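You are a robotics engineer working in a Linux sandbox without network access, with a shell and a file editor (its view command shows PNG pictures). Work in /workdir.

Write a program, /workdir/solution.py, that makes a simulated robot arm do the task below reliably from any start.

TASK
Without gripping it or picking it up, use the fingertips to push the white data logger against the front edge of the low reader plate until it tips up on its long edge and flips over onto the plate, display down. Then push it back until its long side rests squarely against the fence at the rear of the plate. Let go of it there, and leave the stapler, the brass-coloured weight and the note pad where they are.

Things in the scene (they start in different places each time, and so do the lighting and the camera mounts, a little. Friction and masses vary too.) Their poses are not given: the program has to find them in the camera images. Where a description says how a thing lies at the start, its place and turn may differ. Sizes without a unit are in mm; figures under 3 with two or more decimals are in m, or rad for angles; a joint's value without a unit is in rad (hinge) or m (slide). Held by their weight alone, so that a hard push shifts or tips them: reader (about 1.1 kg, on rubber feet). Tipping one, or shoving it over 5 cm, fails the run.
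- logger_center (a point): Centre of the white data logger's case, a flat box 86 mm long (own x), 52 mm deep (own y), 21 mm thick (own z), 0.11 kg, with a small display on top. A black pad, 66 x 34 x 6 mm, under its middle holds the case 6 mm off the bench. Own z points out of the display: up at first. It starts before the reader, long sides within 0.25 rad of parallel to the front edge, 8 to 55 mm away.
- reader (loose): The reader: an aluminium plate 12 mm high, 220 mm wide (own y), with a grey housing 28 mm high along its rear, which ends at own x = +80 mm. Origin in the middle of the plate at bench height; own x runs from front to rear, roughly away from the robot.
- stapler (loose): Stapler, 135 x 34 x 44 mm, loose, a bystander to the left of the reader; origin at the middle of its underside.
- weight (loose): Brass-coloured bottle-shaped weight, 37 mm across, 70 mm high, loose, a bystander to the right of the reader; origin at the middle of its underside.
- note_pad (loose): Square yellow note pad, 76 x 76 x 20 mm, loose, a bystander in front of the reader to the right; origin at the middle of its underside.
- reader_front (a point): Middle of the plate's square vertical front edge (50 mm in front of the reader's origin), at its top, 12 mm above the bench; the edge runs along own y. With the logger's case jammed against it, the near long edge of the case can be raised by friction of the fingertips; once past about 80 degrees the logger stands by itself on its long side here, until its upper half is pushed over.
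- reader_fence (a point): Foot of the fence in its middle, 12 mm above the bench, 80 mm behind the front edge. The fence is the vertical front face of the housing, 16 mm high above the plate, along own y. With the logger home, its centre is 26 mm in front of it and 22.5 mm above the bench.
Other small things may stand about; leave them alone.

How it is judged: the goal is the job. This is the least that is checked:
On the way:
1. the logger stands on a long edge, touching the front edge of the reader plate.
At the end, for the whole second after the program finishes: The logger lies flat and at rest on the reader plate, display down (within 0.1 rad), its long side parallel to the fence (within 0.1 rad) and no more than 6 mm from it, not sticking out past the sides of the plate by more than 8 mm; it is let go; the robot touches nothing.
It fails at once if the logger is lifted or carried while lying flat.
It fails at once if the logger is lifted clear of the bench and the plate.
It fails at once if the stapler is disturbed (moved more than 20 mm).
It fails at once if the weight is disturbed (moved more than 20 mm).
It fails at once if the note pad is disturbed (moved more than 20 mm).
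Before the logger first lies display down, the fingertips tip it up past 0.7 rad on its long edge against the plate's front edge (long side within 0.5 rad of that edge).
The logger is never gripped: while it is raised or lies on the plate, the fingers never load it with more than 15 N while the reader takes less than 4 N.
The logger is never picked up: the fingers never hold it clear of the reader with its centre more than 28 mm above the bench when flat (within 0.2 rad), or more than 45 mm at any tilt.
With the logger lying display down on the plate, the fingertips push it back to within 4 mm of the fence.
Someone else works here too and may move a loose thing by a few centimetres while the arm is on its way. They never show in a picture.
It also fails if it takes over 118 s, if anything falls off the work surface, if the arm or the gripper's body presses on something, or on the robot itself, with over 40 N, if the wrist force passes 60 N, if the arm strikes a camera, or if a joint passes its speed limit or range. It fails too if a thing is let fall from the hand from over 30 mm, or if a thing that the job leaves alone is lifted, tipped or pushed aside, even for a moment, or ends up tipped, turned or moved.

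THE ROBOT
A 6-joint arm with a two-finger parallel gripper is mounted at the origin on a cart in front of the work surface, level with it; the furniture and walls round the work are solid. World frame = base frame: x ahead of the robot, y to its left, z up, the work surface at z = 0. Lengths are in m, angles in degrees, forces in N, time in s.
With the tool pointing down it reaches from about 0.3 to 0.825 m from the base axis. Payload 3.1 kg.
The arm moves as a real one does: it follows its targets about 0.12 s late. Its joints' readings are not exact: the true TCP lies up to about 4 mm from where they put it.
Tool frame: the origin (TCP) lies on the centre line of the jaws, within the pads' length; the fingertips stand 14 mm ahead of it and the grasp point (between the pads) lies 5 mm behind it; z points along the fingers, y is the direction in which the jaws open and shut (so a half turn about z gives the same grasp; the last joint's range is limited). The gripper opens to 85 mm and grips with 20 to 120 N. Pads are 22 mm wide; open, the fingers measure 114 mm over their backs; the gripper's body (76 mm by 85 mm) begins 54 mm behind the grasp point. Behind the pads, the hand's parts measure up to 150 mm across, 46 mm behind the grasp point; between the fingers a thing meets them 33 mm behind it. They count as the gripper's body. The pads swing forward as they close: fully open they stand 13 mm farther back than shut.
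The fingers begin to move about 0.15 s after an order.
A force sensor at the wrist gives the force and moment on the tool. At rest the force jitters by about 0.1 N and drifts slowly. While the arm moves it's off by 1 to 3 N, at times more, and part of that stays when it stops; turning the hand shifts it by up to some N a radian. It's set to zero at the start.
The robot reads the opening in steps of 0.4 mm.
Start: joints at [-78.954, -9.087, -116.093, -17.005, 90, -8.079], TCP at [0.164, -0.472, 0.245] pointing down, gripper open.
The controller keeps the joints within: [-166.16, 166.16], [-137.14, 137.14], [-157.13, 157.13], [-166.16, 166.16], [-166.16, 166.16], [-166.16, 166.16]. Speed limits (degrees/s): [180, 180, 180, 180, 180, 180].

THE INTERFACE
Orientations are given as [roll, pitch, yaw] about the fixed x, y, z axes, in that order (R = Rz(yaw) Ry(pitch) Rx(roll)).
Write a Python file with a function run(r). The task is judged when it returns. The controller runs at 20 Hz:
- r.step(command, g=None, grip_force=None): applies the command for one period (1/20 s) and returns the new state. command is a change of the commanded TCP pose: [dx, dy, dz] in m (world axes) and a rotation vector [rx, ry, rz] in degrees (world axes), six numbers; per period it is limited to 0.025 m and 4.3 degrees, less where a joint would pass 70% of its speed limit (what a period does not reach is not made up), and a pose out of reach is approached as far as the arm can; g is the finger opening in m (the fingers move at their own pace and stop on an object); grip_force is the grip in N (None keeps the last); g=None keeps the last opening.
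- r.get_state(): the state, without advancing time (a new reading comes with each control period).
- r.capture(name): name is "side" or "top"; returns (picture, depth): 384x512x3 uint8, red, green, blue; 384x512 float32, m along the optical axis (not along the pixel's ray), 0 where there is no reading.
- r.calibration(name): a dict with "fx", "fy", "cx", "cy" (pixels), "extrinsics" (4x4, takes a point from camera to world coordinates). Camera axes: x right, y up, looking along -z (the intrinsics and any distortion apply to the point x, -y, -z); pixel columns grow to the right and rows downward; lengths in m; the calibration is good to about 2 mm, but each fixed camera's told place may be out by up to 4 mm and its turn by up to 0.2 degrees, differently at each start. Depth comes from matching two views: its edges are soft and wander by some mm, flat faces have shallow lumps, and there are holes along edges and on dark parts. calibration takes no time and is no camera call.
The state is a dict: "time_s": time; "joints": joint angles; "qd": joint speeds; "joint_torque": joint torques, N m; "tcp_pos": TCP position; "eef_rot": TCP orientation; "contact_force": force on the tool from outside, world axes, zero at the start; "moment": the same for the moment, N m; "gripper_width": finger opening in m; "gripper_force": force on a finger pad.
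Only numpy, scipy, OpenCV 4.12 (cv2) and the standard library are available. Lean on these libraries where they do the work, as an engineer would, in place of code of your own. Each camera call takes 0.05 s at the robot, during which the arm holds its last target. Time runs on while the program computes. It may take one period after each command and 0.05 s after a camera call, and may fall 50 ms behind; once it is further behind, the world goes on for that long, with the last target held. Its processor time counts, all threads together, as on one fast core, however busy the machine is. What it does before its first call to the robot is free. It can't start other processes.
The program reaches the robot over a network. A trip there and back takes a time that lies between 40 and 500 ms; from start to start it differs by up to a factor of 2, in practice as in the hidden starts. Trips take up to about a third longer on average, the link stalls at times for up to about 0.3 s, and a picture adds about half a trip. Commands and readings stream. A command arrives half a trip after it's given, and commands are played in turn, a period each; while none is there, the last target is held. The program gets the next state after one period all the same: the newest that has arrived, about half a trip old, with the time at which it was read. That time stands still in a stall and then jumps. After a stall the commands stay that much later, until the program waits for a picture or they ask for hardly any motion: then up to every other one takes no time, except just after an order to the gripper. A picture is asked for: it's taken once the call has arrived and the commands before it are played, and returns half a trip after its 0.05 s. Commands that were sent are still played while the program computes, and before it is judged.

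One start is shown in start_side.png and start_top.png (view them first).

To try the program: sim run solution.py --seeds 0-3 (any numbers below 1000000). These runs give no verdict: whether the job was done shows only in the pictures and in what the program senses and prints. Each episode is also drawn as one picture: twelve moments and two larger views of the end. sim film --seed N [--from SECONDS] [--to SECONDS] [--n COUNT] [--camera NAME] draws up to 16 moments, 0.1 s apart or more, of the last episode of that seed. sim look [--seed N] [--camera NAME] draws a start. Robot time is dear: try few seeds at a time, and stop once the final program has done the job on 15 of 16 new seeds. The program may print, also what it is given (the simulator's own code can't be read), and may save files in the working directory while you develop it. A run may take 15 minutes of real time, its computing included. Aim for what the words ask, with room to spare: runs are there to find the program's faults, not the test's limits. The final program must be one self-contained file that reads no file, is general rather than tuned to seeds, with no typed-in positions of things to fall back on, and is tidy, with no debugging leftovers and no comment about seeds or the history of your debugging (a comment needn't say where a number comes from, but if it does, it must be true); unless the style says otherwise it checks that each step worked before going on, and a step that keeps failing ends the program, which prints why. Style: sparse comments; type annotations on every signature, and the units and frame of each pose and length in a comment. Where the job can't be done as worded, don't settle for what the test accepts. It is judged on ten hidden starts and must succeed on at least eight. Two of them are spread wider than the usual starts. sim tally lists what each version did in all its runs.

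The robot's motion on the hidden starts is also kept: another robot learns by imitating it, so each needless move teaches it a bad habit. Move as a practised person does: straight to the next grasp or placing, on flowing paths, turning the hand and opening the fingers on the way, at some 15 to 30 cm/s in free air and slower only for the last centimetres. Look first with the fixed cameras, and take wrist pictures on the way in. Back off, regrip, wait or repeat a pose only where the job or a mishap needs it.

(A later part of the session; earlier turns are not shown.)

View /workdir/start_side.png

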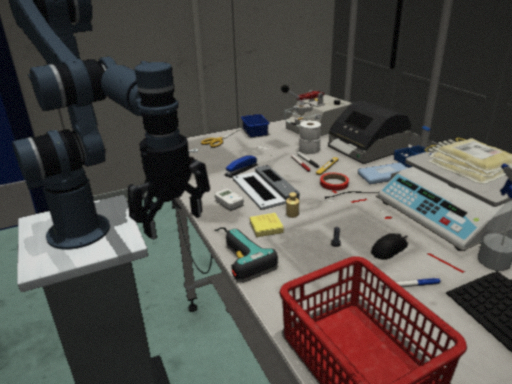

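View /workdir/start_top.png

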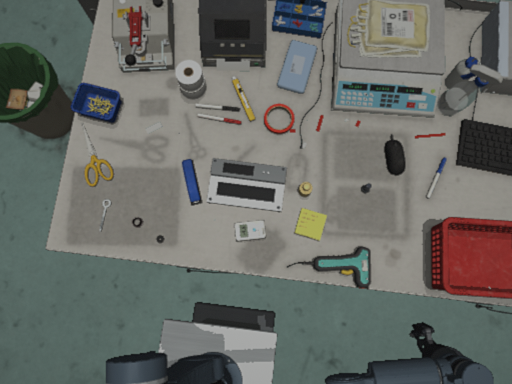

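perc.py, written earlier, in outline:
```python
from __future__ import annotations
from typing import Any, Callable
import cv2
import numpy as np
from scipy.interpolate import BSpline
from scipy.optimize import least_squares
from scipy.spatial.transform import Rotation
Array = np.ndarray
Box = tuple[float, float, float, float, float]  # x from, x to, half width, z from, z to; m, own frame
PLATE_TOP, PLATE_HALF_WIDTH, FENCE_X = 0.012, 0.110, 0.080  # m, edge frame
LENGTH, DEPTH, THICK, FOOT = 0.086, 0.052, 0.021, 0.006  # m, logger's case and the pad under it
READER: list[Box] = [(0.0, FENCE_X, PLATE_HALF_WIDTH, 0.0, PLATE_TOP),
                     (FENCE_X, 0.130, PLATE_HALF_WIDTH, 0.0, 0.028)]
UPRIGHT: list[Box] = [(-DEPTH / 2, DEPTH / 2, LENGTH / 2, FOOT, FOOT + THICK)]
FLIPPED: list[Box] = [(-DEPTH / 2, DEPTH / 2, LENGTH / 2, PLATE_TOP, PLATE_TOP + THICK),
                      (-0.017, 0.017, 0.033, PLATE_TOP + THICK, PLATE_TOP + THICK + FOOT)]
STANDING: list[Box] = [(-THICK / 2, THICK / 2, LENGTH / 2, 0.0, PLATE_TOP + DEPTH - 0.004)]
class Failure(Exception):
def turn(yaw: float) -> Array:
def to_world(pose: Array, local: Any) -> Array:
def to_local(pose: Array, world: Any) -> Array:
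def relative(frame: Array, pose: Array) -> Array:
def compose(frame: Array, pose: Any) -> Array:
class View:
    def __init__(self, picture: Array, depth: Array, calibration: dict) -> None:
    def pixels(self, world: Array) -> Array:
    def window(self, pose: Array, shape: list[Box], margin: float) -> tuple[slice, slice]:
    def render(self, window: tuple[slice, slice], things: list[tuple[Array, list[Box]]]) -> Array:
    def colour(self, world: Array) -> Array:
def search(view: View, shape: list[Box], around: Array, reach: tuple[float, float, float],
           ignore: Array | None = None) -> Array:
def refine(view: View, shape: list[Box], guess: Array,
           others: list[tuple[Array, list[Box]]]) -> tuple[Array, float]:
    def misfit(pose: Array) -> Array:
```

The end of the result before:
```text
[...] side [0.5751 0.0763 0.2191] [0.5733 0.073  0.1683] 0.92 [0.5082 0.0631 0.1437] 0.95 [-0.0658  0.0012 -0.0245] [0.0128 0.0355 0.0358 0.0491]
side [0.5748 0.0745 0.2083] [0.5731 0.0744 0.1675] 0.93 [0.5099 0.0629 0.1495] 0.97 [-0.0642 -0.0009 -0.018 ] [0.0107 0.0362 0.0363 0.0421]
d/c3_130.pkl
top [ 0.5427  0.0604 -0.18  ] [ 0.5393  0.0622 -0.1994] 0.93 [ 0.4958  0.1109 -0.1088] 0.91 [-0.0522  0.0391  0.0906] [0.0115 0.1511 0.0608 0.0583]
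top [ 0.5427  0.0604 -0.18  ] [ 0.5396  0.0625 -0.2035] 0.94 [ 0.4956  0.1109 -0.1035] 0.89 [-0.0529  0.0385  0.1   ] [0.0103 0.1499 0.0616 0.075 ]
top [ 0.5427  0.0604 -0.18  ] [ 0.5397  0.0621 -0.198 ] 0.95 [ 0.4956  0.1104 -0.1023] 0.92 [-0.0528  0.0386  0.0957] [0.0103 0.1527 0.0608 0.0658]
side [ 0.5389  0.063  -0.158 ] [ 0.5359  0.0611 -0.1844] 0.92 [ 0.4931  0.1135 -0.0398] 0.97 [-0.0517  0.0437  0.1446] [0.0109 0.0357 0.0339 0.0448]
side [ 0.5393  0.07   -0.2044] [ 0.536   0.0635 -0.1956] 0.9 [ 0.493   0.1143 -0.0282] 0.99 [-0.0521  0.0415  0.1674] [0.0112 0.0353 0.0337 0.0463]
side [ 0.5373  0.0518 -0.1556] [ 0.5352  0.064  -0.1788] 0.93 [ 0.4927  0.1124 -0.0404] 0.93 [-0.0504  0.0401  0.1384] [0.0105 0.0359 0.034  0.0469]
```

```bash
cd /workdir; cat perc.py > e1.py; cat >> e1.py <<'E'

import pickle, os
LOG=[];PICS=[]
class Arm:
    def __init__(s,r):
        s.r=r;s.st=r.get_state();s.p=np.array(s.st['tcp_pos']);s.R=Rotation.from_euler('xyz',s.st['eef_rot'],degrees=True);s.tag=''
    def step(s,p,R=None,g=None):
        R=s.R if R is None else R
        s.st=s.r.step(np.r_[p-s.p,(R*s.R.inv()).as_rotvec(degrees=True)],g);s.p=np.array(p);s.R=R
        LOG.append(dict(s.st,cmd=s.p,tag=s.tag))
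    def go(s,pts,T,R=None,g=None):
        pts=np.array([s.p,*pts]);k=len(pts)-1;b=BSpline([0]*(k+1)+[1]*(k+1),pts,k);R0=s.R;rv=np.zeros(3) if R is None else (R*R0.inv()).as_rotvec()
        n=int(T*20)
        for i in range(1,n+1):
            u=i/n;u=u*u*(3-2*u);s.step(b(u),Rotation.from_rotvec(rv*u)*R0,g)
    def wait(s,n):
        for _ in range(n):s.step(s.p)
def look(r,n):
    a=r.capture(n);c=r.calibration(n);PICS.append((n,a,c));return View(*a,c)
def run(r):
  try:
    out=[]
    for n in('top','side'):
        v=look(r,n)
        r0=search(v,READER,np.array([.53,0,0]),(.17,.25,.6)) if n=='top' else search(v,READER,R,(.03,.03,.1))
        l0=search(v,UPRIGHT,compose(r0,[-.08,0,0]),(.06,.13,.6))
        R,q=refine(v,READER,r0,[(l0,UPRIGHT)]);L,ql=refine(v,UPRIGHT,l0,[(R,READER)]);out.append((R,L))
    R,L=np.mean(out,0);l=relative(R,L);print(R,l)
    a=Arm(r);ori=Rotation.from_euler('z',R[2])*Rotation.from_euler('y',-5,degrees=True)*Rotation.from_euler('x',180,degrees=True)
    W=lambda x,z:to_world(R,[x,l[1],z+.014])
    x0=l[0]-.026-.011-.025
    a.tag='go';a.go([W(x0,.2),W(x0,.06)],3,ori,.03);a.wait(10);look(r,'side');look(r,'top')
    a.tag='air'
    for i in range(40):a.step(a.p+[.0003,0,.0004])
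    a.wait(15)
    for i in range(40):a.step(a.p-[.0003,0,.0004])
    a.wait(15)
    a.tag='down';a.go([W(x0,.012)],1);a.wait(15);f0=a.st['contact_force'];look(r,'side')
    a.tag='touch'
    for i in range(120):
        a.step(a.p-[0,0,.00015])
        if a.st['contact_force'][2]-f0[2]>4:break
    a.wait(15);a.tag='up';a.go([W(x0,.014)],.7)
    a.tag='push';a.go([W(-.052-.011-.01,.014)],1.5);a.wait(15);f0=a.st['contact_force'];e=turn(R[2])[:,0]
    a.tag='creep'
    for i in range(200):
        a.step(a.p+e*.00015)
        if (f0-a.st['contact_force'])@e>4:break
    a.wait(20);look(r,'side')
    a.tag='arc';c=to_local(R,a.p)-[0,0,.014]+[.011,0,0];piv=np.array([c[0]+.052,0,.012]);rad=np.hypot(.052,c[2]-.012);t0=np.arctan2(c[2]-.012,.052)
    for t in np.linspace(t0,np.radians(100),160):
        a.step(W(piv[0]-rad*np.cos(t)-.011,.012+rad*np.sin(t)))
    a.wait(15);look(r,'side');a.go([a.p+[0,0,.03]],1);a.wait(10)
  finally:
    pickle.dump((LOG,PICS,R,l),open('e1.pkl','wb'))
E
sim run e1.py --seeds 1
cat > pl.py <<'E'
import cv2,numpy as np
def plot(series,tags,fn,W=1500,H=220):
    ims=[]
    for name,Y in series:
        Y=np.asarray(Y,float).reshape(len(Y),-1);im=np.full((H,W,3),255,np.uint8);lo,hi=np.nanmin(Y),np.nanmax(Y);hi+=1e-9
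        X=np.linspace(50,W-5,len(Y));f=lambda y:H-8-(y-lo)/(hi-lo)*(H-24)
        st=10**np.floor(np.log10((hi-lo)/2));st*=2 if (hi-lo)/st>10 else 1
        for g in np.arange(np.ceil(lo/st)*st,hi,st):
            cv2.line(im,(50,int(f(g))),(W,int(f(g))),(220,220,220));cv2.putText(im,'%.3g'%g,(2,int(f(g))+4),0,.38,(0,0,0))
        for i in range(len(tags)):
            if i==0 or tags[i]!=tags[i-1]:cv2.line(im,(int(X[i]),0),(int(X[i]),H),(160,160,160));cv2.putText(im,tags[i],(int(X[i])+2,24),0,.4,(90,90,90))
        for k,c in zip(range(Y.shape[1]),[(0,0,255),(0,160,0),(255,0,0),(0,0,0),(200,0,200),(0,160,220)]):
            cv2.polylines(im,[np.c_[X,f(Y[:,k])].astype(np.int32)],False,c,1,cv2.LINE_AA)
        cv2.putText(im,name,(60,11),0,.45,(0,0,0));ims.append(im)
    cv2.imwrite(fn,np.vstack(ims))
E
python3 - <<'E'
import pickle;from pl import *;from perc import *
L,P,R,l=pickle.load(open('e1.pkl','rb'));L=L[55:];g=lambda k:np.array([x[k] for x in L])
c=to_local(R,g('cmd'));p=to_local(R,g('tcp_pos'))
plot([('tcp',p*1e3),('cmd-tcp',np.clip((c-p)*1e3,-8,8)),('F',g('contact_force')@turn(R[2])),('M',g('moment')),('tau',g('joint_torque')-g('joint_torque')[30])],g('tag'),'a.png')
print(g('gripper_width')[::50],g('eef_rot')[::100])
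E
```

View /workdir/a.png

```text
seed 1: ran (42.38 s, 0.36 s of it while the program computed)
  peaks (forces smoothed over 0.04 s; joint_speed as a share of its limit): {'wrist_N': 12.9, 'joint_speed': 0.32}
  printed:
    [0.56884778 0.07996182 0.17042606] [-0.06519532 -0.00237744 -0.06183104]
seed 1 drawn, picture: /workdir/pics/film_5_1.png
1 run
[0.030184 0.030184 0.030184 0.030184 0.030184 0.030184 0.030184 0.030184
 0.030184 0.030184 0.030184 0.030184 0.030184] [[-179.59805532   -5.0226264    -6.38730983]
 [ 179.81095648   -5.81049397    9.76555078]
 [ 179.81125449   -5.76045332    9.75686259]
 [ 179.80788648   -5.79563937    9.75585103]
 [ 179.7867855    -5.7905539     9.77106252]
 [ 179.81575394   -5.79880726    9.75709634]
 [ 179.79806692   -5.7884339     9.75892561]]
```

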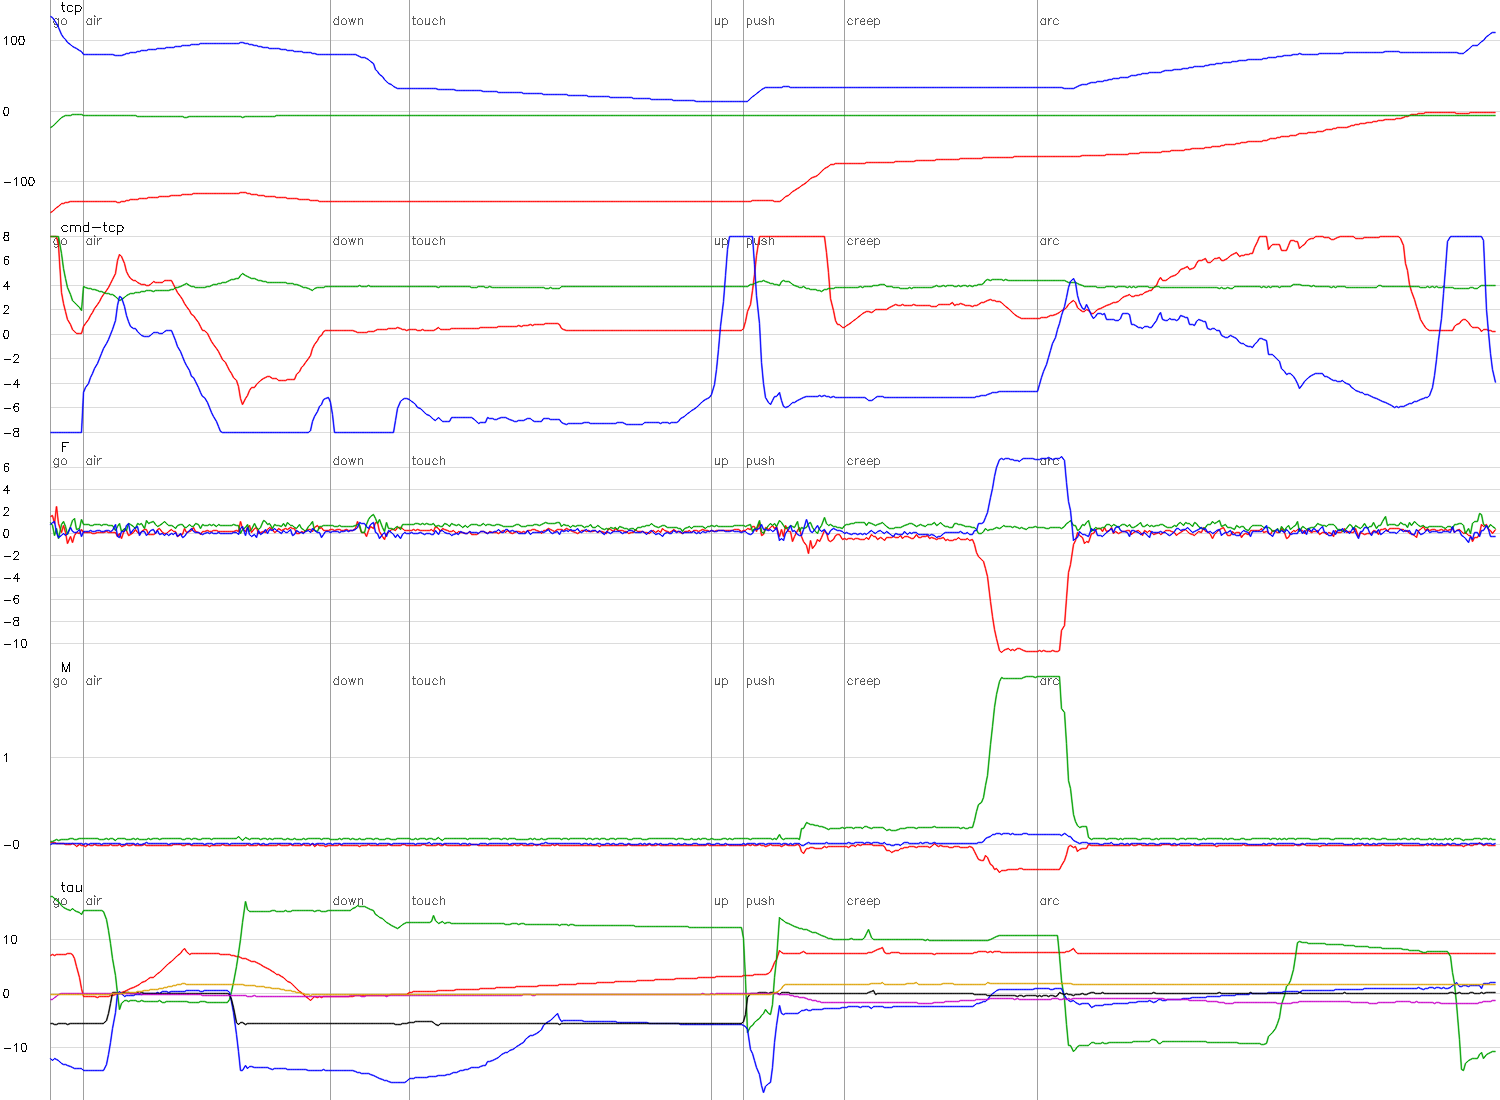

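```bash
cd /workdir; python3 - <<'E'
import pickle;from perc import *
np.set_printoptions(precision=2,suppress=True,linewidth=200)
L,P,R,l=pickle.load(open('e1.pkl','rb'))
for i,x in enumerate(L):
    if 535<i<615 and x['tag'] in('creep','arc') or i<12: print(i,x['tag'],round(x['time_s'],2),to_local(R,x['cmd'])*1e3,to_local(R,x['tcp_pos'])*1e3,x['contact_force']@turn(R[2]),x['moment']@turn(R[2]))
cv2.imwrite('b.png',np.hstack([cv2.resize(p[1][0][110:230,170:290,::-1],None,fx=4,fy=4,interpolation=cv2.INTER_CUBIC) for p in P[3:]]))
E
```

View /workdir/pics/film_5_1.png

View /workdir/b.png

```text
0 go 1.75 [-491.94 -471.03  240.06] [-492.55 -471.81  240.08] [-0.08  0.04  0.04] [-0.  0.  0.]
1 go 1.8 [-490.16 -468.75  239.93] [-492.54 -471.82  240.11] [-0.09  0.02  0.11] [-0.  0. -0.]
2 go 1.85 [-487.26 -465.02  239.72] [-492.55 -471.81  240.1 ] [-0.05  0.06  0.09] [-0.    0.01 -0.  ]
3 go 1.97 [-483.29 -459.92  239.42] [-492.56 -471.82  240.09] [-0.1   0.05  0.03] [-0.    0.01  0.01]
4 go 2.02 [-478.3  -453.52  239.03] [-492.56 -471.83  240.12] [-0.06  0.08  0.07] [-0.    0.01  0.  ]
5 go 2.07 [-472.37 -445.89  238.55] [-492.55 -471.81  240.09] [-0.16  0.09  0.02] [0. 0. 0.]
6 go 2.07 [-465.54 -437.12  237.98] [-492.55 -471.81  240.09] [-0.16  0.09  0.02] [0. 0. 0.]
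7 go 2.07 [-457.9  -427.29  237.3 ] [-492.55 -471.81  240.09] [-0.16  0.09  0.02] [0. 0. 0.]
8 go 2.08 [-449.5  -416.5   236.51] [-492.54 -471.8   240.09] [-0.05  0.   -0.  ] [-0.    0.01 -0.  ]
9 go 2.12 [-440.42 -404.84  235.61] [-492.53 -471.81  240.09] [-0.04  0.    0.03] [-0.    0.01  0.  ]
10 go 2.17 [-430.73 -392.39  234.59] [-492.53 -471.8   240.08] [-0.04  0.11  0.1 ] [ 0.   -0.   -0.01]
11 go 2.23 [-420.5  -379.24  233.44] [-492.55 -471.82  240.12] [0.02 0.07 0.07] [ 0.  0. -0.]
536 arc 31.62 [-57.29  -2.38  49.96] [-60.53  -6.23  48.35] [ 0.23  0.77 -0.24] [0.01 0.07 0.01]
537 arc 31.74 [-57.03  -2.38  50.46] [-60.06  -6.21  49.66] [-0.08  0.54  0.31] [0.01 0.07 0.02]
538 arc 31.79 [-56.77  -2.38  50.95] [-59.85  -6.23  50.19] [0.07 0.53 0.24] [0.   0.07 0.01]
539 arc 31.84 [-56.5   -2.38  51.44] [-59.63  -6.21  50.72] [0.15 0.66 0.19] [0.   0.07 0.02]
540 arc 31.91 [-56.22  -2.38  51.93] [-59.35  -6.23  51.4 ] [0.26 0.77 0.06] [0.01 0.06 0.02]
541 arc 31.96 [-55.94  -2.38  52.41] [-59.13  -6.22  51.91] [ 0.06  1.   -0.08] [0.02 0.06 0.01]
542 arc 32.01 [-55.65  -2.38  52.89] [-58.91  -6.21  52.41] [-0.15  0.63 -0.03] [0.01 0.07 0.01]
543 arc 32.04 [-55.36  -2.38  53.37] [-58.76  -6.22  52.74] [0.25 0.66 0.04] [0.01 0.07 0.02]
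544 arc 32.09 [-55.07  -2.38  53.84] [-58.52  -6.23  53.27] [ 0.12  0.85 -0.21] [0.01 0.08 0.01]
545 arc 32.14 [-54.76  -2.38  54.31] [-58.29  -6.2   53.77] [ 0.29  0.61 -0.36] [0.   0.07 0.01]
546 arc 32.19 [-54.46  -2.38  54.78] [-58.05  -6.21  54.23] [0.12 0.73 0.19] [0.01 0.07 0.02]
547 arc 32.22 [-54.15  -2.38  55.24] [-57.9   -6.21  54.46] [-0.13  0.61  0.07] [0.01 0.06 0.02]
548 arc 32.26 [-53.83  -2.38  55.7 ] [-57.83  -6.23  54.63] [-0.02  0.71  0.12] [0.01 0.07 0.01]
549 arc 32.31 [-53.51  -2.38  56.16] [-57.86  -6.22  54.63] [0.12 0.69 0.05] [0.01 0.07 0.  ]
550 arc 32.36 [-53.18  -2.38  56.61] [-57.8   -6.18  54.82] [-0.11  0.83  0.21] [0.01 0.07 0.02]
551 arc 32.48 [-52.85  -2.38  57.06] [-57.19  -6.2   55.9 ] [0.01 0.84 0.06] [0.01 0.07 0.02]
552 arc 32.52 [-52.52  -2.38  57.51] [-56.89  -6.2   56.43] [0.26 0.63 0.11] [0.01 0.07 0.01]
553 arc 32.58 [-52.18  -2.38  57.95] [-56.64  -6.2   56.89] [ 0.23  0.56 -0.08] [0.01 0.07 0.01]
554 arc 32.6 [-51.83  -2.38  58.39] [-56.48  -6.2   57.16] [ 0.23  0.51 -0.19] [0.01 0.07 0.01]
555 arc 32.65 [-51.48  -2.38  58.82] [-56.2   -6.2   57.66] [ 0.19  0.51 -0.12] [0.01 0.07 0.01]
556 arc 32.7 [-51.13  -2.38  59.26] [-55.92  -6.2   58.11] [0.06 0.69 0.15] [0.01 0.07 0.01]
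557 arc 32.75 [-50.77  -2.38  59.68] [-55.64  -6.2   58.58] [-0.22  0.61  0.49] [0.01 0.06 0.01]
558 arc 32.78 [-50.4   -2.38  60.11] [-55.43  -6.19  58.9 ] [0.03 0.89 0.45] [0.01 0.07 0.01]
559 arc 32.8 [-50.03  -2.38  60.53] [-55.34  -6.18  59.05] [0.13 1.01 0.31] [0.01 0.07 0.02]
560 arc 32.85 [-49.66  -2.38  60.94] [-55.03  -6.19  59.52] [0.23 0.71 0.35] [0.01 0.07 0.01]
561 arc 32.9 [-49.28  -2.38  61.36] [-54.72  -6.16  59.99] [0.33 0.95 0.32] [0.01 0.06 0.02]
562 arc 32.95 [-48.9   -2.38  61.76] [-54.42  -6.18  60.45] [0.14 0.94 0.5 ] [0.01 0.07 0.02]
563 arc 33.05 [-48.52  -2.38  62.17] [-53.79  -6.18  61.37] [0.02 0.87 0.32] [0.   0.07 0.01]
564 arc 33.1 [-48.13  -2.38  62.57] [-53.47  -6.16  61.8 ] [-0.14  0.59  0.08] [0.02 0.07 0.01]
565 arc 33.15 [-47.73  -2.38  62.96] [-53.13  -6.16  62.26] [-0.14  0.99  0.18] [0.01 0.08 0.02]
566 arc 33.16 [-47.33  -2.38  63.35] [-53.07  -6.16  62.33] [-0.03  0.95  0.29] [0.   0.07 0.01]
567 arc 33.18 [-46.93  -2.38  63.74] [-52.89  -6.19  62.58] [0.21 0.62 0.32] [0.01 0.06 0.01]
568 arc 33.23 [-46.52  -2.38  64.12] [-52.56  -6.13  63.02] [0.07 0.47 0.51] [0.   0.06 0.02]
569 arc 33.28 [-46.11  -2.38  64.5 ] [-52.22  -6.16  63.44] [0.53 0.42 0.33] [0.01 0.07 0.01]
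570 arc 33.33 [-45.69  -2.38  64.87] [-51.87  -6.16  63.88] [0.2  0.52 0.41] [0.   0.07 0.01]
571 arc 33.44 [-45.28  -2.38  65.24] [-51.09  -6.15  64.81] [0.2  0.79 0.13] [0.01 0.07 0.01]
572 arc 33.49 [-44.85  -2.38  65.61] [-50.72  -6.14  65.25] [-0.06  0.85  0.16] [0.01 0.07 0.02]
573 arc 33.53 [-44.43  -2.38  65.97] [-50.45  -6.14  65.55] [-0.44  1.05  0.03] [0.01 0.07 0.02]
574 arc 33.58 [-43.99  -2.38  66.32] [-50.13  -6.15  65.91] [-0.1   0.91  0.08] [0.01 0.07 0.01]
575 arc 33.62 [-43.56  -2.38  66.67] [-49.72  -6.15  66.36] [0.06 0.96 0.25] [0.   0.08 0.01]
576 arc 33.67 [-43.12  -2.38  67.02] [-49.35  -6.13  66.76] [0.4  1.17 0.36] [0.01 0.07 0.01]
577 arc 33.77 [-42.68  -2.38  67.36] [-48.64  -6.13  67.5 ] [ 0.48  0.66 -0.22] [0.01 0.07 0.01]
578 arc 33.82 [-42.23  -2.38  67.7 ] [-48.25  -6.11  67.9 ] [ 0.5   0.74 -0.01] [0.01 0.07 0.01]
579 arc 33.87 [-41.78  -2.38  68.03] [-47.85  -6.13  68.3 ] [0.22 0.85 0.09] [0.01 0.08 0.01]
580 arc 33.91 [-41.33  -2.38  68.36] [-47.52  -6.14  68.61] [-0.16  0.57  0.11] [0.01 0.07 0.02]
581 arc 33.93 [-40.87  -2.38  68.68] [-47.32  -6.08  68.81] [-0.16  0.5   0.26] [0.   0.07 0.01]
582 arc 33.98 [-40.41  -2.38  69.  ] [-46.91  -6.13  69.18] [ 0.17  0.42 -0.1 ] [0.01 0.07 0.01]
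583 arc 34.03 [-39.95  -2.38  69.31] [-46.52  -6.27  69.58] [ 0.03  0.32 -0.11] [0.   0.07 0.01]
584 arc 34.08 [-39.48  -2.38  69.62] [-46.12  -6.26  69.94] [ 0.07  0.7  -0.2 ] [0.   0.07 0.02]
585 arc 34.17 [-39.01  -2.38  69.92] [-45.34  -6.24  70.61] [ 0.1   0.58 -0.18] [0.01 0.06 0.01]
586 arc 34.23 [-38.54  -2.38  70.21] [-44.93  -6.25  70.99] [-0.32  0.61  0.06] [0.01 0.07 0.02]
587 arc 34.27 [-38.07  -2.38  70.51] [-44.49  -6.25  71.32] [-0.13  0.6   0.29] [0.01 0.07 0.01]
588 arc 34.33 [-37.59  -2.38  70.79] [-44.05  -6.24  71.7 ] [-0.01  0.35  0.21] [0.   0.07 0.02]
589 arc 34.38 [-37.1   -2.38  71.08] [-43.6   -6.22  72.07] [-0.08  0.27  0.12] [0.01 0.07 0.01]
590 arc 34.42 [-36.62  -2.38  71.35] [-43.18  -6.22  72.39] [ 0.24  0.57 -0.28] [0.   0.07 0.01]
591 arc 34.48 [-36.13  -2.38  71.62] [-42.73  -6.24  72.73] [0.26 0.69 0.18] [0.   0.07 0.01]
592 arc 34.48 [-35.64  -2.38  71.89] [-42.73  -6.24  72.73] [0.26 0.69 0.18] [0.   0.07 0.01]
593 arc 34.48 [-35.14  -2.38  72.15] [-42.73  -6.24  72.73] [0.26 0.69 0.18] [0.   0.07 0.01]
594 arc 34.48 [-34.65  -2.38  72.41] [-42.73  -6.24  72.73] [0.26 0.69 0.18] [0.   0.07 0.01]
595 arc 34.52 [-34.15  -2.38  72.66] [-42.29  -6.21  73.06] [0.41 0.76 0.15] [0.   0.07 0.01]
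596 arc 34.58 [-33.65  -2.38  72.9 ] [-41.83  -6.22  73.37] [0.06 0.55 0.39] [0.   0.07 0.02]
597 arc 34.62 [-33.14  -2.38  73.14] [-41.38  -6.21  73.71] [0.16 0.51 0.7 ] [0.   0.07 0.01]
598 arc 34.82 [-32.63  -2.38  73.37] [-39.55  -6.22  75.06] [0.05 0.55 0.  ] [0.01 0.07 0.01]
599 arc 34.85 [-32.12  -2.38  73.6 ] [-39.24  -6.2   75.29] [-0.07  0.43 -0.11] [0.01 0.07 0.02]
600 arc 34.88 [-31.61  -2.38  73.83] [-38.91  -6.21  75.54] [ 0.27  0.14 -0.31] [0.01 0.07 0.01]
601 arc 34.93 [-31.1   -2.38  74.04] [-38.39  -6.22  75.94] [0.2  0.27 0.26] [0.   0.07 0.01]
602 arc 34.98 [-30.58  -2.38  74.25] [-37.87  -6.22  76.35] [0.05 0.46 0.36] [0.   0.07 0.01]
603 arc 35.03 [-30.06  -2.38  74.46] [-37.36  -6.2   76.74] [0.07 0.11 0.04] [0.01 0.07 0.01]
604 arc 35.12 [-29.54  -2.38  74.66] [-36.4   -6.23  77.51] [0.41 0.61 0.28] [0.01 0.07 0.01]
605 arc 35.17 [-29.02  -2.38  74.86] [-35.86  -6.24  77.95] [0.11 0.28 0.06] [0.01 0.07 0.01]
606 arc 35.23 [-28.49  -2.38  75.05] [-35.33  -6.23  78.36] [-0.43  0.56  0.35] [0.01 0.07 0.02]
607 arc 35.23 [-27.96  -2.38  75.23] [-35.23  -6.23  78.44] [-0.4   0.74  0.18] [0.   0.07 0.01]
608 arc 35.25 [-27.43  -2.38  75.41] [-35.04  -6.23  78.59] [-0.    0.38 -0.07] [0.01 0.07 0.01]
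609 arc 35.3 [-26.9   -2.38  75.58] [-34.53  -6.39  79.02] [ 0.29  0.64 -0.  ] [0.01 0.08 0.02]
610 arc 35.35 [-26.37  -2.38  75.75] [-33.96  -6.39  79.49] [0.19 0.7  0.01] [0.01 0.07 0.01]
611 arc 35.4 [-25.83  -2.38  75.91] [-33.39  -6.39  79.95] [ 0.32  1.1  -0.02] [0.01 0.07 0.01]
612 arc 35.5 [-25.3   -2.38  76.06] [-32.3   -6.39  80.52] [0.34 0.19 0.44] [0.01 0.07 0.01]
613 arc 35.55 [-24.76  -2.38  76.21] [-31.96  -6.37  80.35] [0.26 0.59 0.02] [0.01 0.07 0.02]
614 arc 35.6 [-24.22  -2.38  76.36] [-31.55  -6.33  80.25] [-0.03  0.54  0.29] [0.01 0.07 0.01]
```

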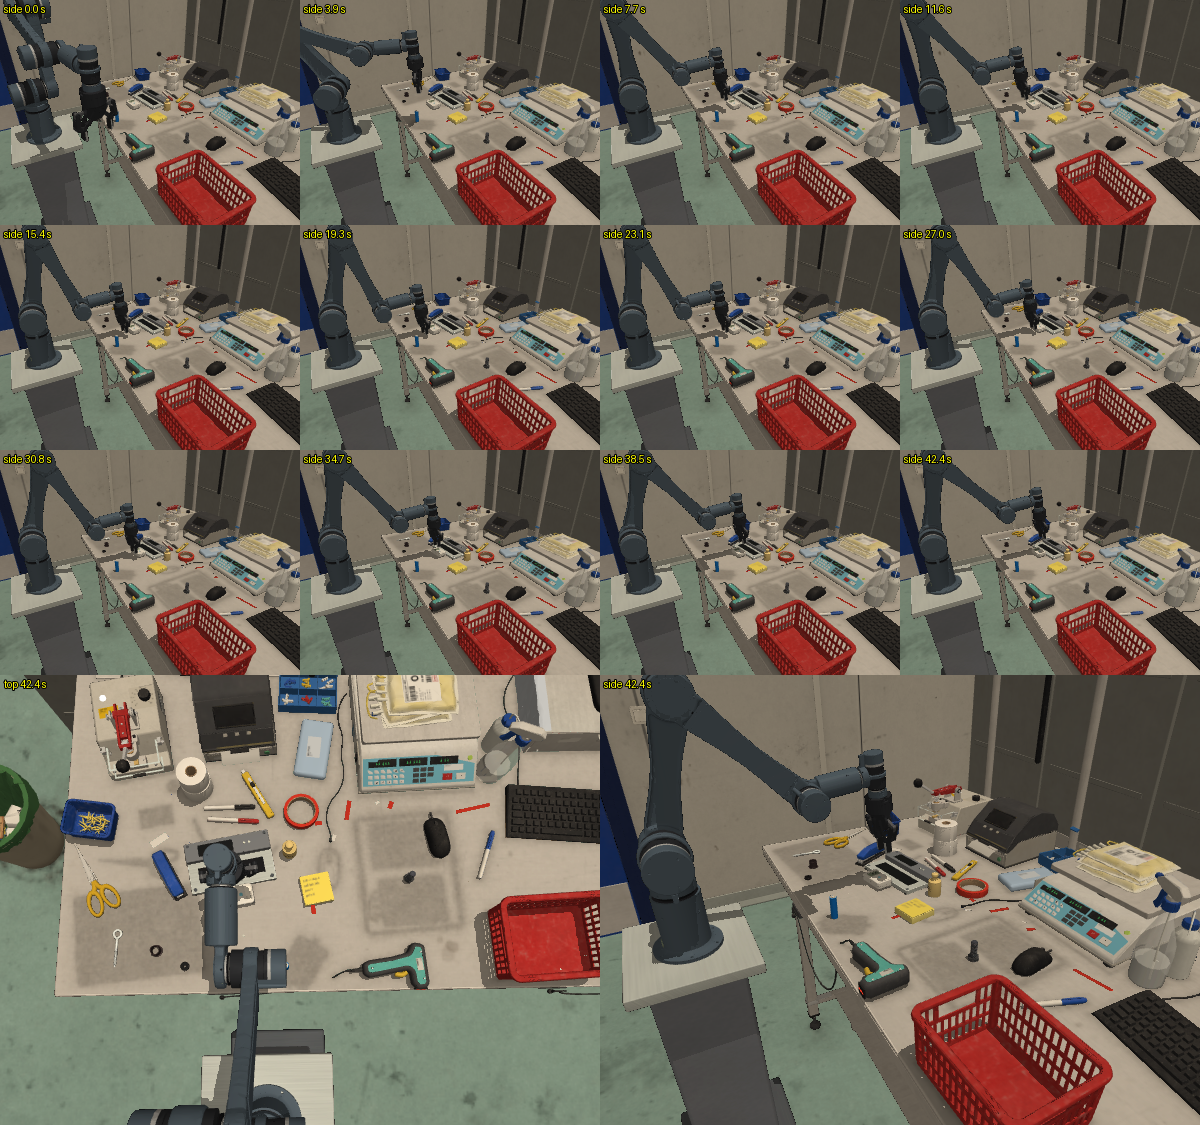

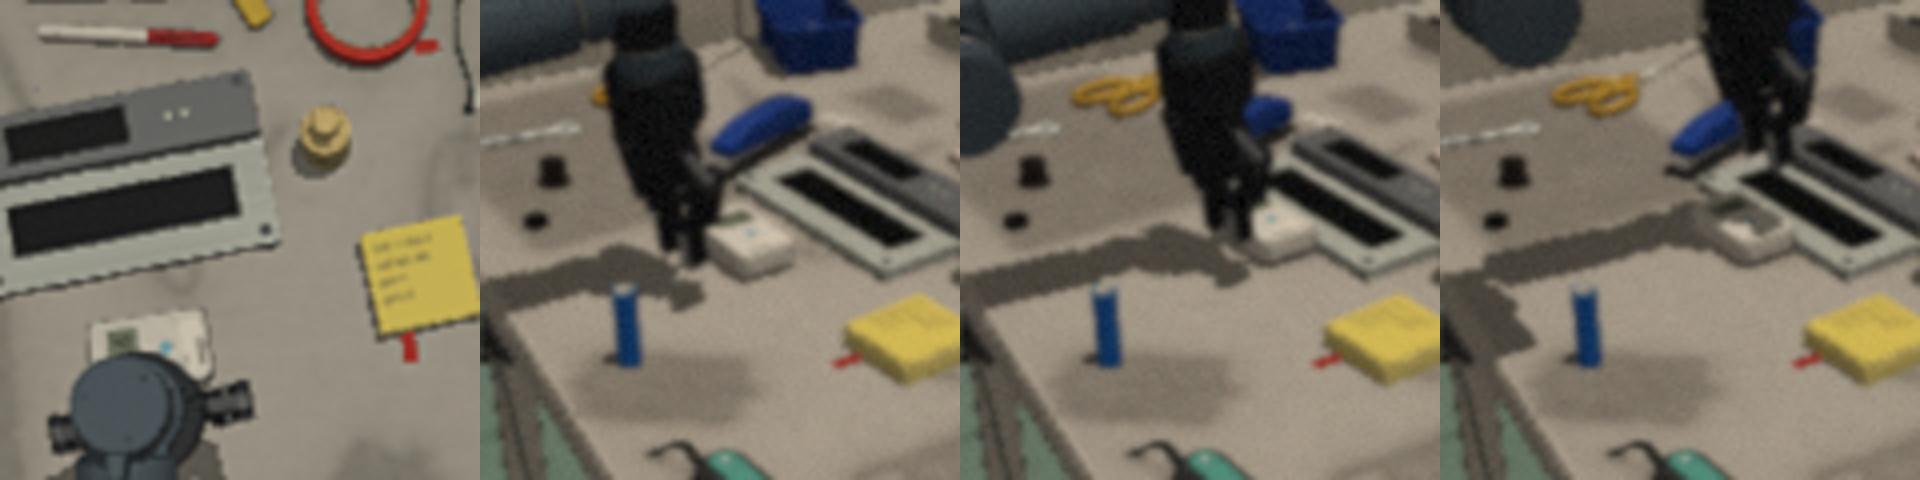

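```bash
cd /workdir; python3 - <<'E'
import pickle;from perc import *
np.set_printoptions(precision=2,suppress=True,linewidth=200)
L,P,R,l=pickle.load(open('e1.pkl','rb'))
for i,x in enumerate(L):
    if 474<i<530: print(i,x['tag'],round(x['time_s'],2),to_local(R,x['cmd'])*1e3,to_local(R,x['tcp_pos'])*1e3,x['contact_force']@turn(R[2]),x['moment']@turn(R[2])/.18,x['gripper_force'])
for n,a,c in P[1:]:
    v=View(*a,c)
    print(n,np.round(refine(v,READER,R,[])[0],4)*1000)
E
```

```text
475 creep 27.8 [-63.1   -2.38  28.  ] [-65.86  -6.81  32.79] [-7.51  0.33  4.11] [0.01 7.63 0.64] 3.7771964888088405
476 creep 27.85 [-63.1   -2.38  28.  ] [-65.8   -6.8   32.77] [-8.7   0.47  5.18] [-0.03  8.85  0.66] 4.421663219109178
477 creep 27.88 [-63.1   -2.38  28.  ] [-65.78  -6.79  32.75] [-9.51  0.52  5.94] [0.15 9.68 0.71] 4.891817201860249
478 creep 27.93 [-63.1   -2.38  28.  ] [-65.74  -6.8   32.71] [-10.59   0.46   6.7 ] [ 0.07 10.54  0.71] 5.360997123643756
479 creep 27.98 [-63.1   -2.38  28.  ] [-65.65  -6.8   32.69] [-10.74   0.57   6.77] [ 0.24 10.76  0.67] 5.458317250013351
480 creep 28.02 [-63.1   -2.38  28.  ] [-65.49  -6.78  32.71] [-10.61   0.71   6.72] [ 0.18 10.72  0.72] 5.437477030791342
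481 creep 28.09 [-63.1   -2.38  28.  ] [-65.31  -6.79  32.7 ] [-10.5    0.61   6.8 ] [ 0.16 10.67  0.7 ] 5.429457491263747
482 creep 28.14 [-63.1   -2.38  28.  ] [-65.15  -6.77  32.7 ] [-10.45   0.6    6.83] [ 0.25 10.7   0.7 ] 5.430919909849763
483 creep 28.19 [-63.1   -2.38  28.  ] [-65.02  -6.76  32.69] [-10.64   0.67   6.69] [ 0.23 10.67  0.68] 5.430679069831967
484 creep 28.24 [-63.1   -2.38  28.  ] [-64.87  -6.77  32.69] [-10.5    0.55   6.7 ] [ 0.25 10.67  0.7 ] 5.432188231498003
485 creep 28.31 [-63.1   -2.38  28.  ] [-64.68  -6.75  32.68] [-10.59   0.61   6.65] [ 0.28 10.7   0.68] 5.43303650803864
486 creep 28.35 [-63.1   -2.38  28.  ] [-64.56  -6.74  32.67] [-10.38   0.51   6.59] [ 0.28 10.69  0.66] 5.422659208998084
487 creep 28.41 [-63.1   -2.38  28.  ] [-64.42  -6.76  32.69] [-10.4    0.49   6.53] [ 0.29 10.64  0.69] 5.3990690829232335
488 creep 28.45 [-63.1   -2.38  28.  ] [-64.38  -6.74  32.7 ] [-10.55   0.54   6.68] [ 0.31 10.69  0.67] 5.4278092458844185
489 creep 28.49 [-63.1   -2.38  28.  ] [-64.38  -6.74  32.67] [-10.56   0.47   6.78] [ 0.29 10.71  0.71] 5.455324281938374
490 creep 28.54 [-63.1   -2.38  28.  ] [-64.36  -6.73  32.69] [-10.68   0.39   6.8 ] [ 0.3  10.78  0.7 ] 5.472589675337076
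491 creep 28.59 [-63.1   -2.38  28.  ] [-64.35  -6.73  32.68] [-10.68   0.52   6.82] [ 0.3  10.8   0.66] 5.480892830528319
492 creep 28.63 [-63.1   -2.38  28.  ] [-64.35  -6.73  32.69] [-10.69   0.55   6.78] [ 0.28 10.79  0.68] 5.483851195313036
493 creep 28.63 [-63.1   -2.38  28.  ] [-64.35  -6.73  32.69] [-10.69   0.55   6.78] [ 0.28 10.79  0.68] 5.483851195313036
494 creep 28.68 [-63.1   -2.38  28.  ] [-64.38  -6.74  32.66] [-10.67   0.64   6.72] [ 0.28 10.74  0.66] 5.486361002549529
495 arc 29.64 [-63.1   -2.38  28.  ] [-64.37  -6.74  32.66] [-10.69   0.57   6.74] [ 0.28 10.8   0.69] 5.486952010542154
496 arc 29.69 [-63.08  -2.38  28.56] [-64.35  -6.74  32.68] [-10.65   0.55   6.72] [ 0.31 10.82  0.68] 5.487119662575424
497 arc 29.74 [-63.05  -2.38  29.12] [-64.36  -6.74  32.68] [-10.68   0.57   6.76] [ 0.31 10.82  0.69] 5.486994939856231
498 arc 29.79 [-63.01  -2.38  29.67] [-64.34  -6.74  32.71] [-10.63   0.56   6.78] [ 0.28 10.79  0.64] 5.487177204340696
499 arc 29.84 [-62.97  -2.38  30.23] [-64.34  -6.74  32.7 ] [-10.71   0.46   6.78] [ 0.27 10.81  0.65] 5.486549288034439
500 arc 29.89 [-62.92  -2.38  30.79] [-64.35  -6.75  32.7 ] [-10.66   0.48   6.86] [ 0.28 10.78  0.68] 5.4876490496098995
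501 arc 29.94 [-62.86  -2.38  31.34] [-64.34  -6.75  32.71] [-10.67   0.55   6.82] [ 0.28 10.83  0.69] 5.486635118722916
502 arc 30.0 [-62.8   -2.38  31.9 ] [-64.35  -6.74  32.69] [-10.63   0.55   6.72] [ 0.28 10.83  0.65] 5.487022222951055
503 arc 30.05 [-62.74  -2.38  32.45] [-64.33  -6.74  32.72] [-10.72   0.51   6.82] [ 0.3  10.81  0.66] 5.487016858533025
504 arc 30.1 [-62.66  -2.38  33.01] [-64.36  -6.74  32.67] [-10.73   0.55   6.8 ] [ 0.26 10.81  0.64] 5.487039559520781
505 arc 30.17 [-62.59  -2.38  33.56] [-64.35  -6.74  32.68] [-10.63   0.51   6.77] [ 0.28 10.79  0.65] 5.48635957762599
506 arc 30.22 [-62.5   -2.38  34.11] [-64.43  -6.73  32.57] [-8.76  0.43  7.02] [0.19 8.76 0.63] 4.528207741677761
507 arc 30.27 [-62.41  -2.38  34.66] [-64.43  -6.72  32.46] [-8.35  0.62  6.6 ] [0.46 8.48 0.72] 4.36921760905534
508 arc 30.32 [-62.32  -2.38  35.21] [-64.5   -6.65  32.25] [-5.86  0.88  4.63] [0.51 6.42 0.67] 3.2725551759358495
509 arc 30.36 [-62.21  -2.38  35.76] [-64.62  -6.58  31.97] [-3.57  1.04  2.93] [0.59 4.04 0.55] 1.9853569194674492
510 arc 30.41 [-62.11  -2.38  36.31] [-64.65  -6.58  32.03] [-2.78  1.14  2.08] [0.56 3.52 0.52] 1.6697190888226032
511 arc 30.46 [-61.99  -2.38  36.86] [-64.72  -6.56  32.34] [-0.98  0.72 -0.66] [0.14 1.93 0.26] 0.7007994269952178
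512 arc 30.51 [-61.87  -2.38  37.4 ] [-64.48  -6.59  33.22] [-0.61  0.73 -0.46] [0.14 1.51 0.22] 0.5019257823005319
513 arc 30.57 [-61.75  -2.38  37.95] [-63.94  -6.48  34.79] [ 0.07  0.24 -0.36] [-0.21  1.29  0.16] 0.3994300402700901
514 arc 30.62 [-61.62  -2.38  38.49] [-63.58  -6.4   35.95] [-0.21  0.31  0.15] [-0.07  1.15  0.11] 0.32865022541955113
515 arc 30.68 [-61.48  -2.38  39.03] [-63.34  -6.32  36.97] [-0.35  0.79 -0.11] [-0.03  1.17  0.14] 0.3261938178911805
516 arc 30.71 [-61.34  -2.38  39.57] [-63.19  -6.3   37.59] [-0.93  0.7  -0.08] [-0.06  1.17  0.14] 0.3241921216249466
517 arc 30.72 [-61.19  -2.38  40.11] [-63.17  -6.25  37.73] [-0.72  1.02 -0.14] [-0.04  1.17  0.13] 0.3247499722056091
518 arc 30.77 [-61.03  -2.38  40.65] [-62.99  -6.22  38.58] [-0.84  1.15 -0.29] [0.13 0.46 0.07] 0.004751712367578875
519 arc 30.82 [-60.87  -2.38  41.18] [-62.57  -6.25  39.65] [0.02 0.19 0.44] [0.03 0.35 0.08] 0.0
520 arc 30.87 [-60.71  -2.38  41.72] [-62.39  -6.26  40.41] [-0.03  0.39  0.24] [0.03 0.38 0.09] 0.0
521 arc 30.9 [-60.54  -2.38  42.25] [-62.35  -6.23  40.8 ] [0.25 0.56 0.37] [0.03 0.39 0.09] 0.0
522 arc 30.93 [-60.36  -2.38  42.78] [-62.32  -6.21  41.09] [ 0.44  0.44 -0.16] [0.05 0.41 0.07] 0.0
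523 arc 30.98 [-60.18  -2.38  43.31] [-62.25  -6.2   41.67] [ 0.45  0.43 -0.19] [0.02 0.38 0.05] 0.0
524 arc 31.02 [-59.99  -2.38  43.83] [-62.14  -6.21  42.21] [ 0.22  0.52 -0.3 ] [0.04 0.39 0.03] 0.0
525 arc 31.07 [-59.79  -2.38  44.36] [-62.07  -6.2   42.68] [ 0.53  0.54 -0.09] [0.03 0.44 0.06] 0.0
526 arc 31.18 [-59.59  -2.38  44.88] [-61.89  -6.23  43.66] [0.19 0.81 0.12] [0.04 0.38 0.1 ] 0.0
527 arc 31.23 [-59.39  -2.38  45.4 ] [-61.76  -6.23  44.19] [0.24 0.85 0.24] [0.03 0.4  0.07] 0.0
528 arc 31.27 [-59.18  -2.38  45.91] [-61.64  -6.23  44.73] [0.5  0.61 0.42] [0.01 0.39 0.13] 0.0
529 arc 31.32 [-58.96  -2.38  46.43] [-61.49  -6.21  45.25] [0.01 0.8  0.05] [0.05 0.41 0.04] 0.0
side [573.6  75.7 175.3]
side [572.6  73.7 168.8]
top [563.6  83.8 172.6]
side [572.8  74.6 172.2]
side [573.2  74.9 167.9]
side [572.3  73.4 199.8]
```

```bash
cd /workdir; cat > kin.py <<'E'
import pickle;from perc import *;from pl import *
np.set_printoptions(precision=4,suppress=True,linewidth=200)
L,P,R,l=pickle.load(open('e1.pkl','rb'));g=lambda k:np.array([x[k] for x in L])
q=np.radians(g('joints'));p=g('tcp_pos');t=g('time_s')
print(np.degrees(q[[100,300,450,550,650]]))
rr=p[:,0]*np.cos(q[:,0])+p[:,1]*np.sin(q[:,0]);ss=-p[:,0]*np.sin(q[:,0])+p[:,1]*np.cos(q[:,0])
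print(ss[::60])
for s3 in(1,-1):
 for s4 in (1,-1):
  a=[q[:,1],q[:,1]+s3*q[:,2],q[:,1]+s3*q[:,2]+s4*q[:,3]]
  for sg in(1,-1):
    A=np.column_stack([np.exp(1j*sg*x) for x in a]+[np.ones(len(q))]);c=np.linalg.lstsq(A,rr+1j*p[:,2],rcond=None)[0];print(s3,s4,sg,c,np.abs(A@c-rr-1j*p[:,2]).std())
for i in list(range(466,482))+list(range(503,525)):print(i,round(t[i],2),g('joints')[i,1:4],g('joint_torque')[i,1:4],g('qd')[i,1:4],g('gripper_force')[i]*2)
E
python3 kin.py
```

```text
[[  -2.8779    1.6275 -142.5139  -59.8279   91.0771  -12.5664]
 [  -2.878    17.7385 -144.3158  -77.7507   91.0745  -12.5669]
 [  -1.3351   20.3829 -133.9673  -70.0739   90.9037  -11.0383]
 [  -1.0834   17.2019 -131.84    -64.7485   90.908   -10.7858]
 [  -0.1698   17.8718 -122.9256  -56.5367   90.7947   -9.8777]]
[0.0706 0.0718 0.0744 0.0744 0.0744 0.0744 0.0744 0.0739 0.0736 0.0737 0.0736 0.0733]
1 1 1 [-0.0237-0.1552j  0.092 -0.1633j -0.1827+0.1238j  0.4935+0.3456j] 0.010498884813556505
1 1 -1 [ 0.6334-0.1118j  0.4371+0.1227j -0.072 +0.0172j  0.1593+0.0257j] 0.0027109225496048865
1 -1 1 [-0.5719+0.0495j  0.1012+0.2842j -0.0539+0.1236j  0.7917+0.2692j] 0.015166157150716016
1 -1 -1 [0.5147-0.1932j 0.338 +0.0245j 0.0426+0.0151j 0.2199+0.0578j] 0.0032416119389721137
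-1 1 1 [-0.0683-0.3505j  0.2891-0.1861j  1.1638-1.0589j -0.5469-0.9456j] 0.009435024550407851
-1 1 -1 [ 0.    +0.3381j  0.    +0.3563j  0.2186+0.2078j -0.0001+0.2343j] 3.957111115782454e-06
-1 -1 1 [-0.0595-0.31j    0.673 +0.0957j -0.1974+0.1196j  0.8715+0.1014j] 0.011908959701760147
-1 -1 -1 [ 0.0027+0.3323j  0.0743+0.3223j -0.0294-0.029j   0.2684+0.0451j] 0.001566556236642622
466 27.36 [  20.6272 -133.5381  -69.8891] [-11.7169  18.5108  -1.892 ] [0.2264 0.4423 0.2571] 0.6651900324504822
467 27.41 [  20.6406 -133.5143  -69.8746] [-11.6845  18.6586  -1.93  ] [0.5384 0.4851 0.45  ] 1.1932080681435764
468 27.46 [  20.6569 -133.4917  -69.8601] [-11.6989  18.8967  -1.9614] [0.4738 0.2968 0.3685] 1.7541643499862403
469 27.51 [  20.6697 -133.4716  -69.845 ] [-11.6671  19.0689  -1.981 ] [0.4363 0.5679 0.4516] 2.2939274890813977
470 27.52 [  20.676  -133.4649  -69.8409] [-11.6497  19.1255  -2.0083] [0.3631 0.3341 0.2229] 2.441116481786594
471 27.58 [  20.6901 -133.4424  -69.8283] [-11.6524  19.2779  -2.0336] [0.3256 0.5375 0.1966] 2.7789847925305367
472 27.62 [  20.7071 -133.4178  -69.8153] [-11.6179  19.4337  -2.0858] [0.1824 0.478  0.3521] 3.5056689754128456
473 27.68 [  20.7224 -133.3944  -69.7991] [-11.624   19.6945  -2.1169] [0.2985 0.4934 0.2899] 4.210039862373378
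474 27.75 [  20.7407 -133.3717  -69.7778] [-11.3918  20.411   -2.2203] [0.161  0.2149 0.1596] 6.274138111621141
475 27.8 [  20.7523 -133.3578  -69.7629] [-11.1984  20.7692  -2.2133] [0.0831 0.3639 0.2333] 7.554392977617681
476 27.85 [  20.7596 -133.3434  -69.7495] [-11.0006  21.0722  -2.2475] [0.1259 0.0459 0.1971] 8.843326438218355
477 27.88 [  20.7637 -133.3361  -69.7406] [-10.8484  21.3047  -2.2675] [0.1388 0.3177 0.3456] 9.783634403720498
478 27.92 [  20.7732 -133.3235  -69.7291] [-10.7543  21.588   -2.2758] [0.1081 0.2207 0.2073] 10.721994247287512
479 27.98 [  20.7847 -133.3034  -69.7171] [-10.6382  21.5845  -2.2836] [0.3175 0.4338 0.2706] 10.916634500026703
480 28.02 [  20.7989 -133.2766  -69.7067] [-10.6569  21.6051  -2.2592] [0.1191 0.2901 0.305 ] 10.874954061582685
481 28.09 [  20.8171 -133.2418  -69.6883] [-10.6984  21.5974  -2.272 ] [0.2995 0.5835 0.2138] 10.858914982527494
503 30.05 [  20.9145 -133.0663  -69.6113] [-10.7203  21.6667  -2.2965] [-0.0273  0.0302 -0.004 ] 10.97403371706605
504 30.1 [  20.918  -133.0682  -69.6108] [-10.7273  21.6588  -2.2766] [-0.0963  0.1233  0.0195] 10.974079119041562
505 30.17 [  20.9179 -133.0676  -69.6116] [-14.4231  21.7206  -1.6067] [-0.1044  0.0442 -0.0916] 10.97271915525198
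506 30.22 [  20.9127 -133.056   -69.5534] [-18.9309  21.7995  -1.9012] [-0.1215  0.273   1.0876] 9.056415483355522
507 30.27 [  20.9142 -133.0265  -69.4778] [-22.5766  20.4165  -1.9524] [-0.2738  0.4934  1.4776] 8.73843521811068
508 30.32 [  20.9172 -133.0002  -69.3879] [-27.1442  19.9249  -1.9021] [0.5057 0.6101 2.229 ] 6.545110351871699
509 30.36 [  20.9259 -132.9776  -69.2994] [-31.0336  19.5248  -1.9309] [-0.3107  0.648   1.8849] 3.9707138389348984
510 30.41 [  20.8892 -132.9529  -69.1895] [-31.0238  19.2987  -1.9457] [-1.39    0.2165  2.5458] 3.3394381776452065
511 30.46 [  20.7992 -132.9439  -69.0534] [-32.1447  19.5866  -2.1595] [-2.1068  0.0262  2.5028] 1.4015988539904356
512 30.51 [  20.6612 -132.9278  -68.9419] [-31.7207  19.1837  -2.0482] [-3.1734  0.4037  2.0265] 1.0038515646010637
513 30.58 [  20.4395 -132.8979  -68.7948] [-31.1935  18.9282  -1.9675] [-3.2909  0.3931  2.2258] 0.7988600805401802
514 30.62 [  20.2721 -132.877   -68.6771] [-31.0515  18.8371  -1.9224] [-3.2283  0.2754  2.4031] 0.6573004508391023
515 30.68 [  20.1099 -132.8675  -68.5578] [-30.9945  18.9347  -1.9051] [-2.9891  0.1297  2.5124] 0.652387635782361
516 30.71 [  20.0112 -132.8565  -68.4759] [-30.994   18.99    -1.9394] [-2.8104  0.2204  2.3931] 0.6483842432498932
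517 30.72 [  19.9864 -132.8566  -68.4566] [-30.9923  19.0086  -1.9474] [-2.8507  0.2246  2.552 ] 0.6494999444112182
518 30.77 [  19.8459 -132.8455  -68.3394] [-30.9834  18.9758  -1.8236] [-2.7225  0.6163  2.0433] 0.00950342473515775
519 30.82 [  19.7044 -132.8103  -68.2316] [-30.3405  18.3083  -1.6927] [-2.6766  0.6843  2.1965] 0.0
520 30.87 [  19.5777 -132.7905  -68.1086] [-30.4292  18.4488  -1.7267] [-2.3744  0.113   2.6727] 0.0
521 30.9 [  19.501  -132.7824  -68.0207] [-30.5391  18.589   -1.7416] [-2.246   0.1342  2.7216] 0.0
522 30.92 [  19.4442 -132.7759  -67.9581] [-30.5566  18.6311  -1.7535] [-2.1824  0.2308  2.4367] 0.0
523 30.98 [  19.3343 -132.762   -67.8349] [-30.5451  18.6711  -1.733 ] [-2.2507  0.2152  2.5115] 0.0
524 31.02 [  19.2386 -132.7432  -67.7253] [-30.3921  18.6047  -1.7242] [-1.6922  0.5752  2.2905] 0.0
```

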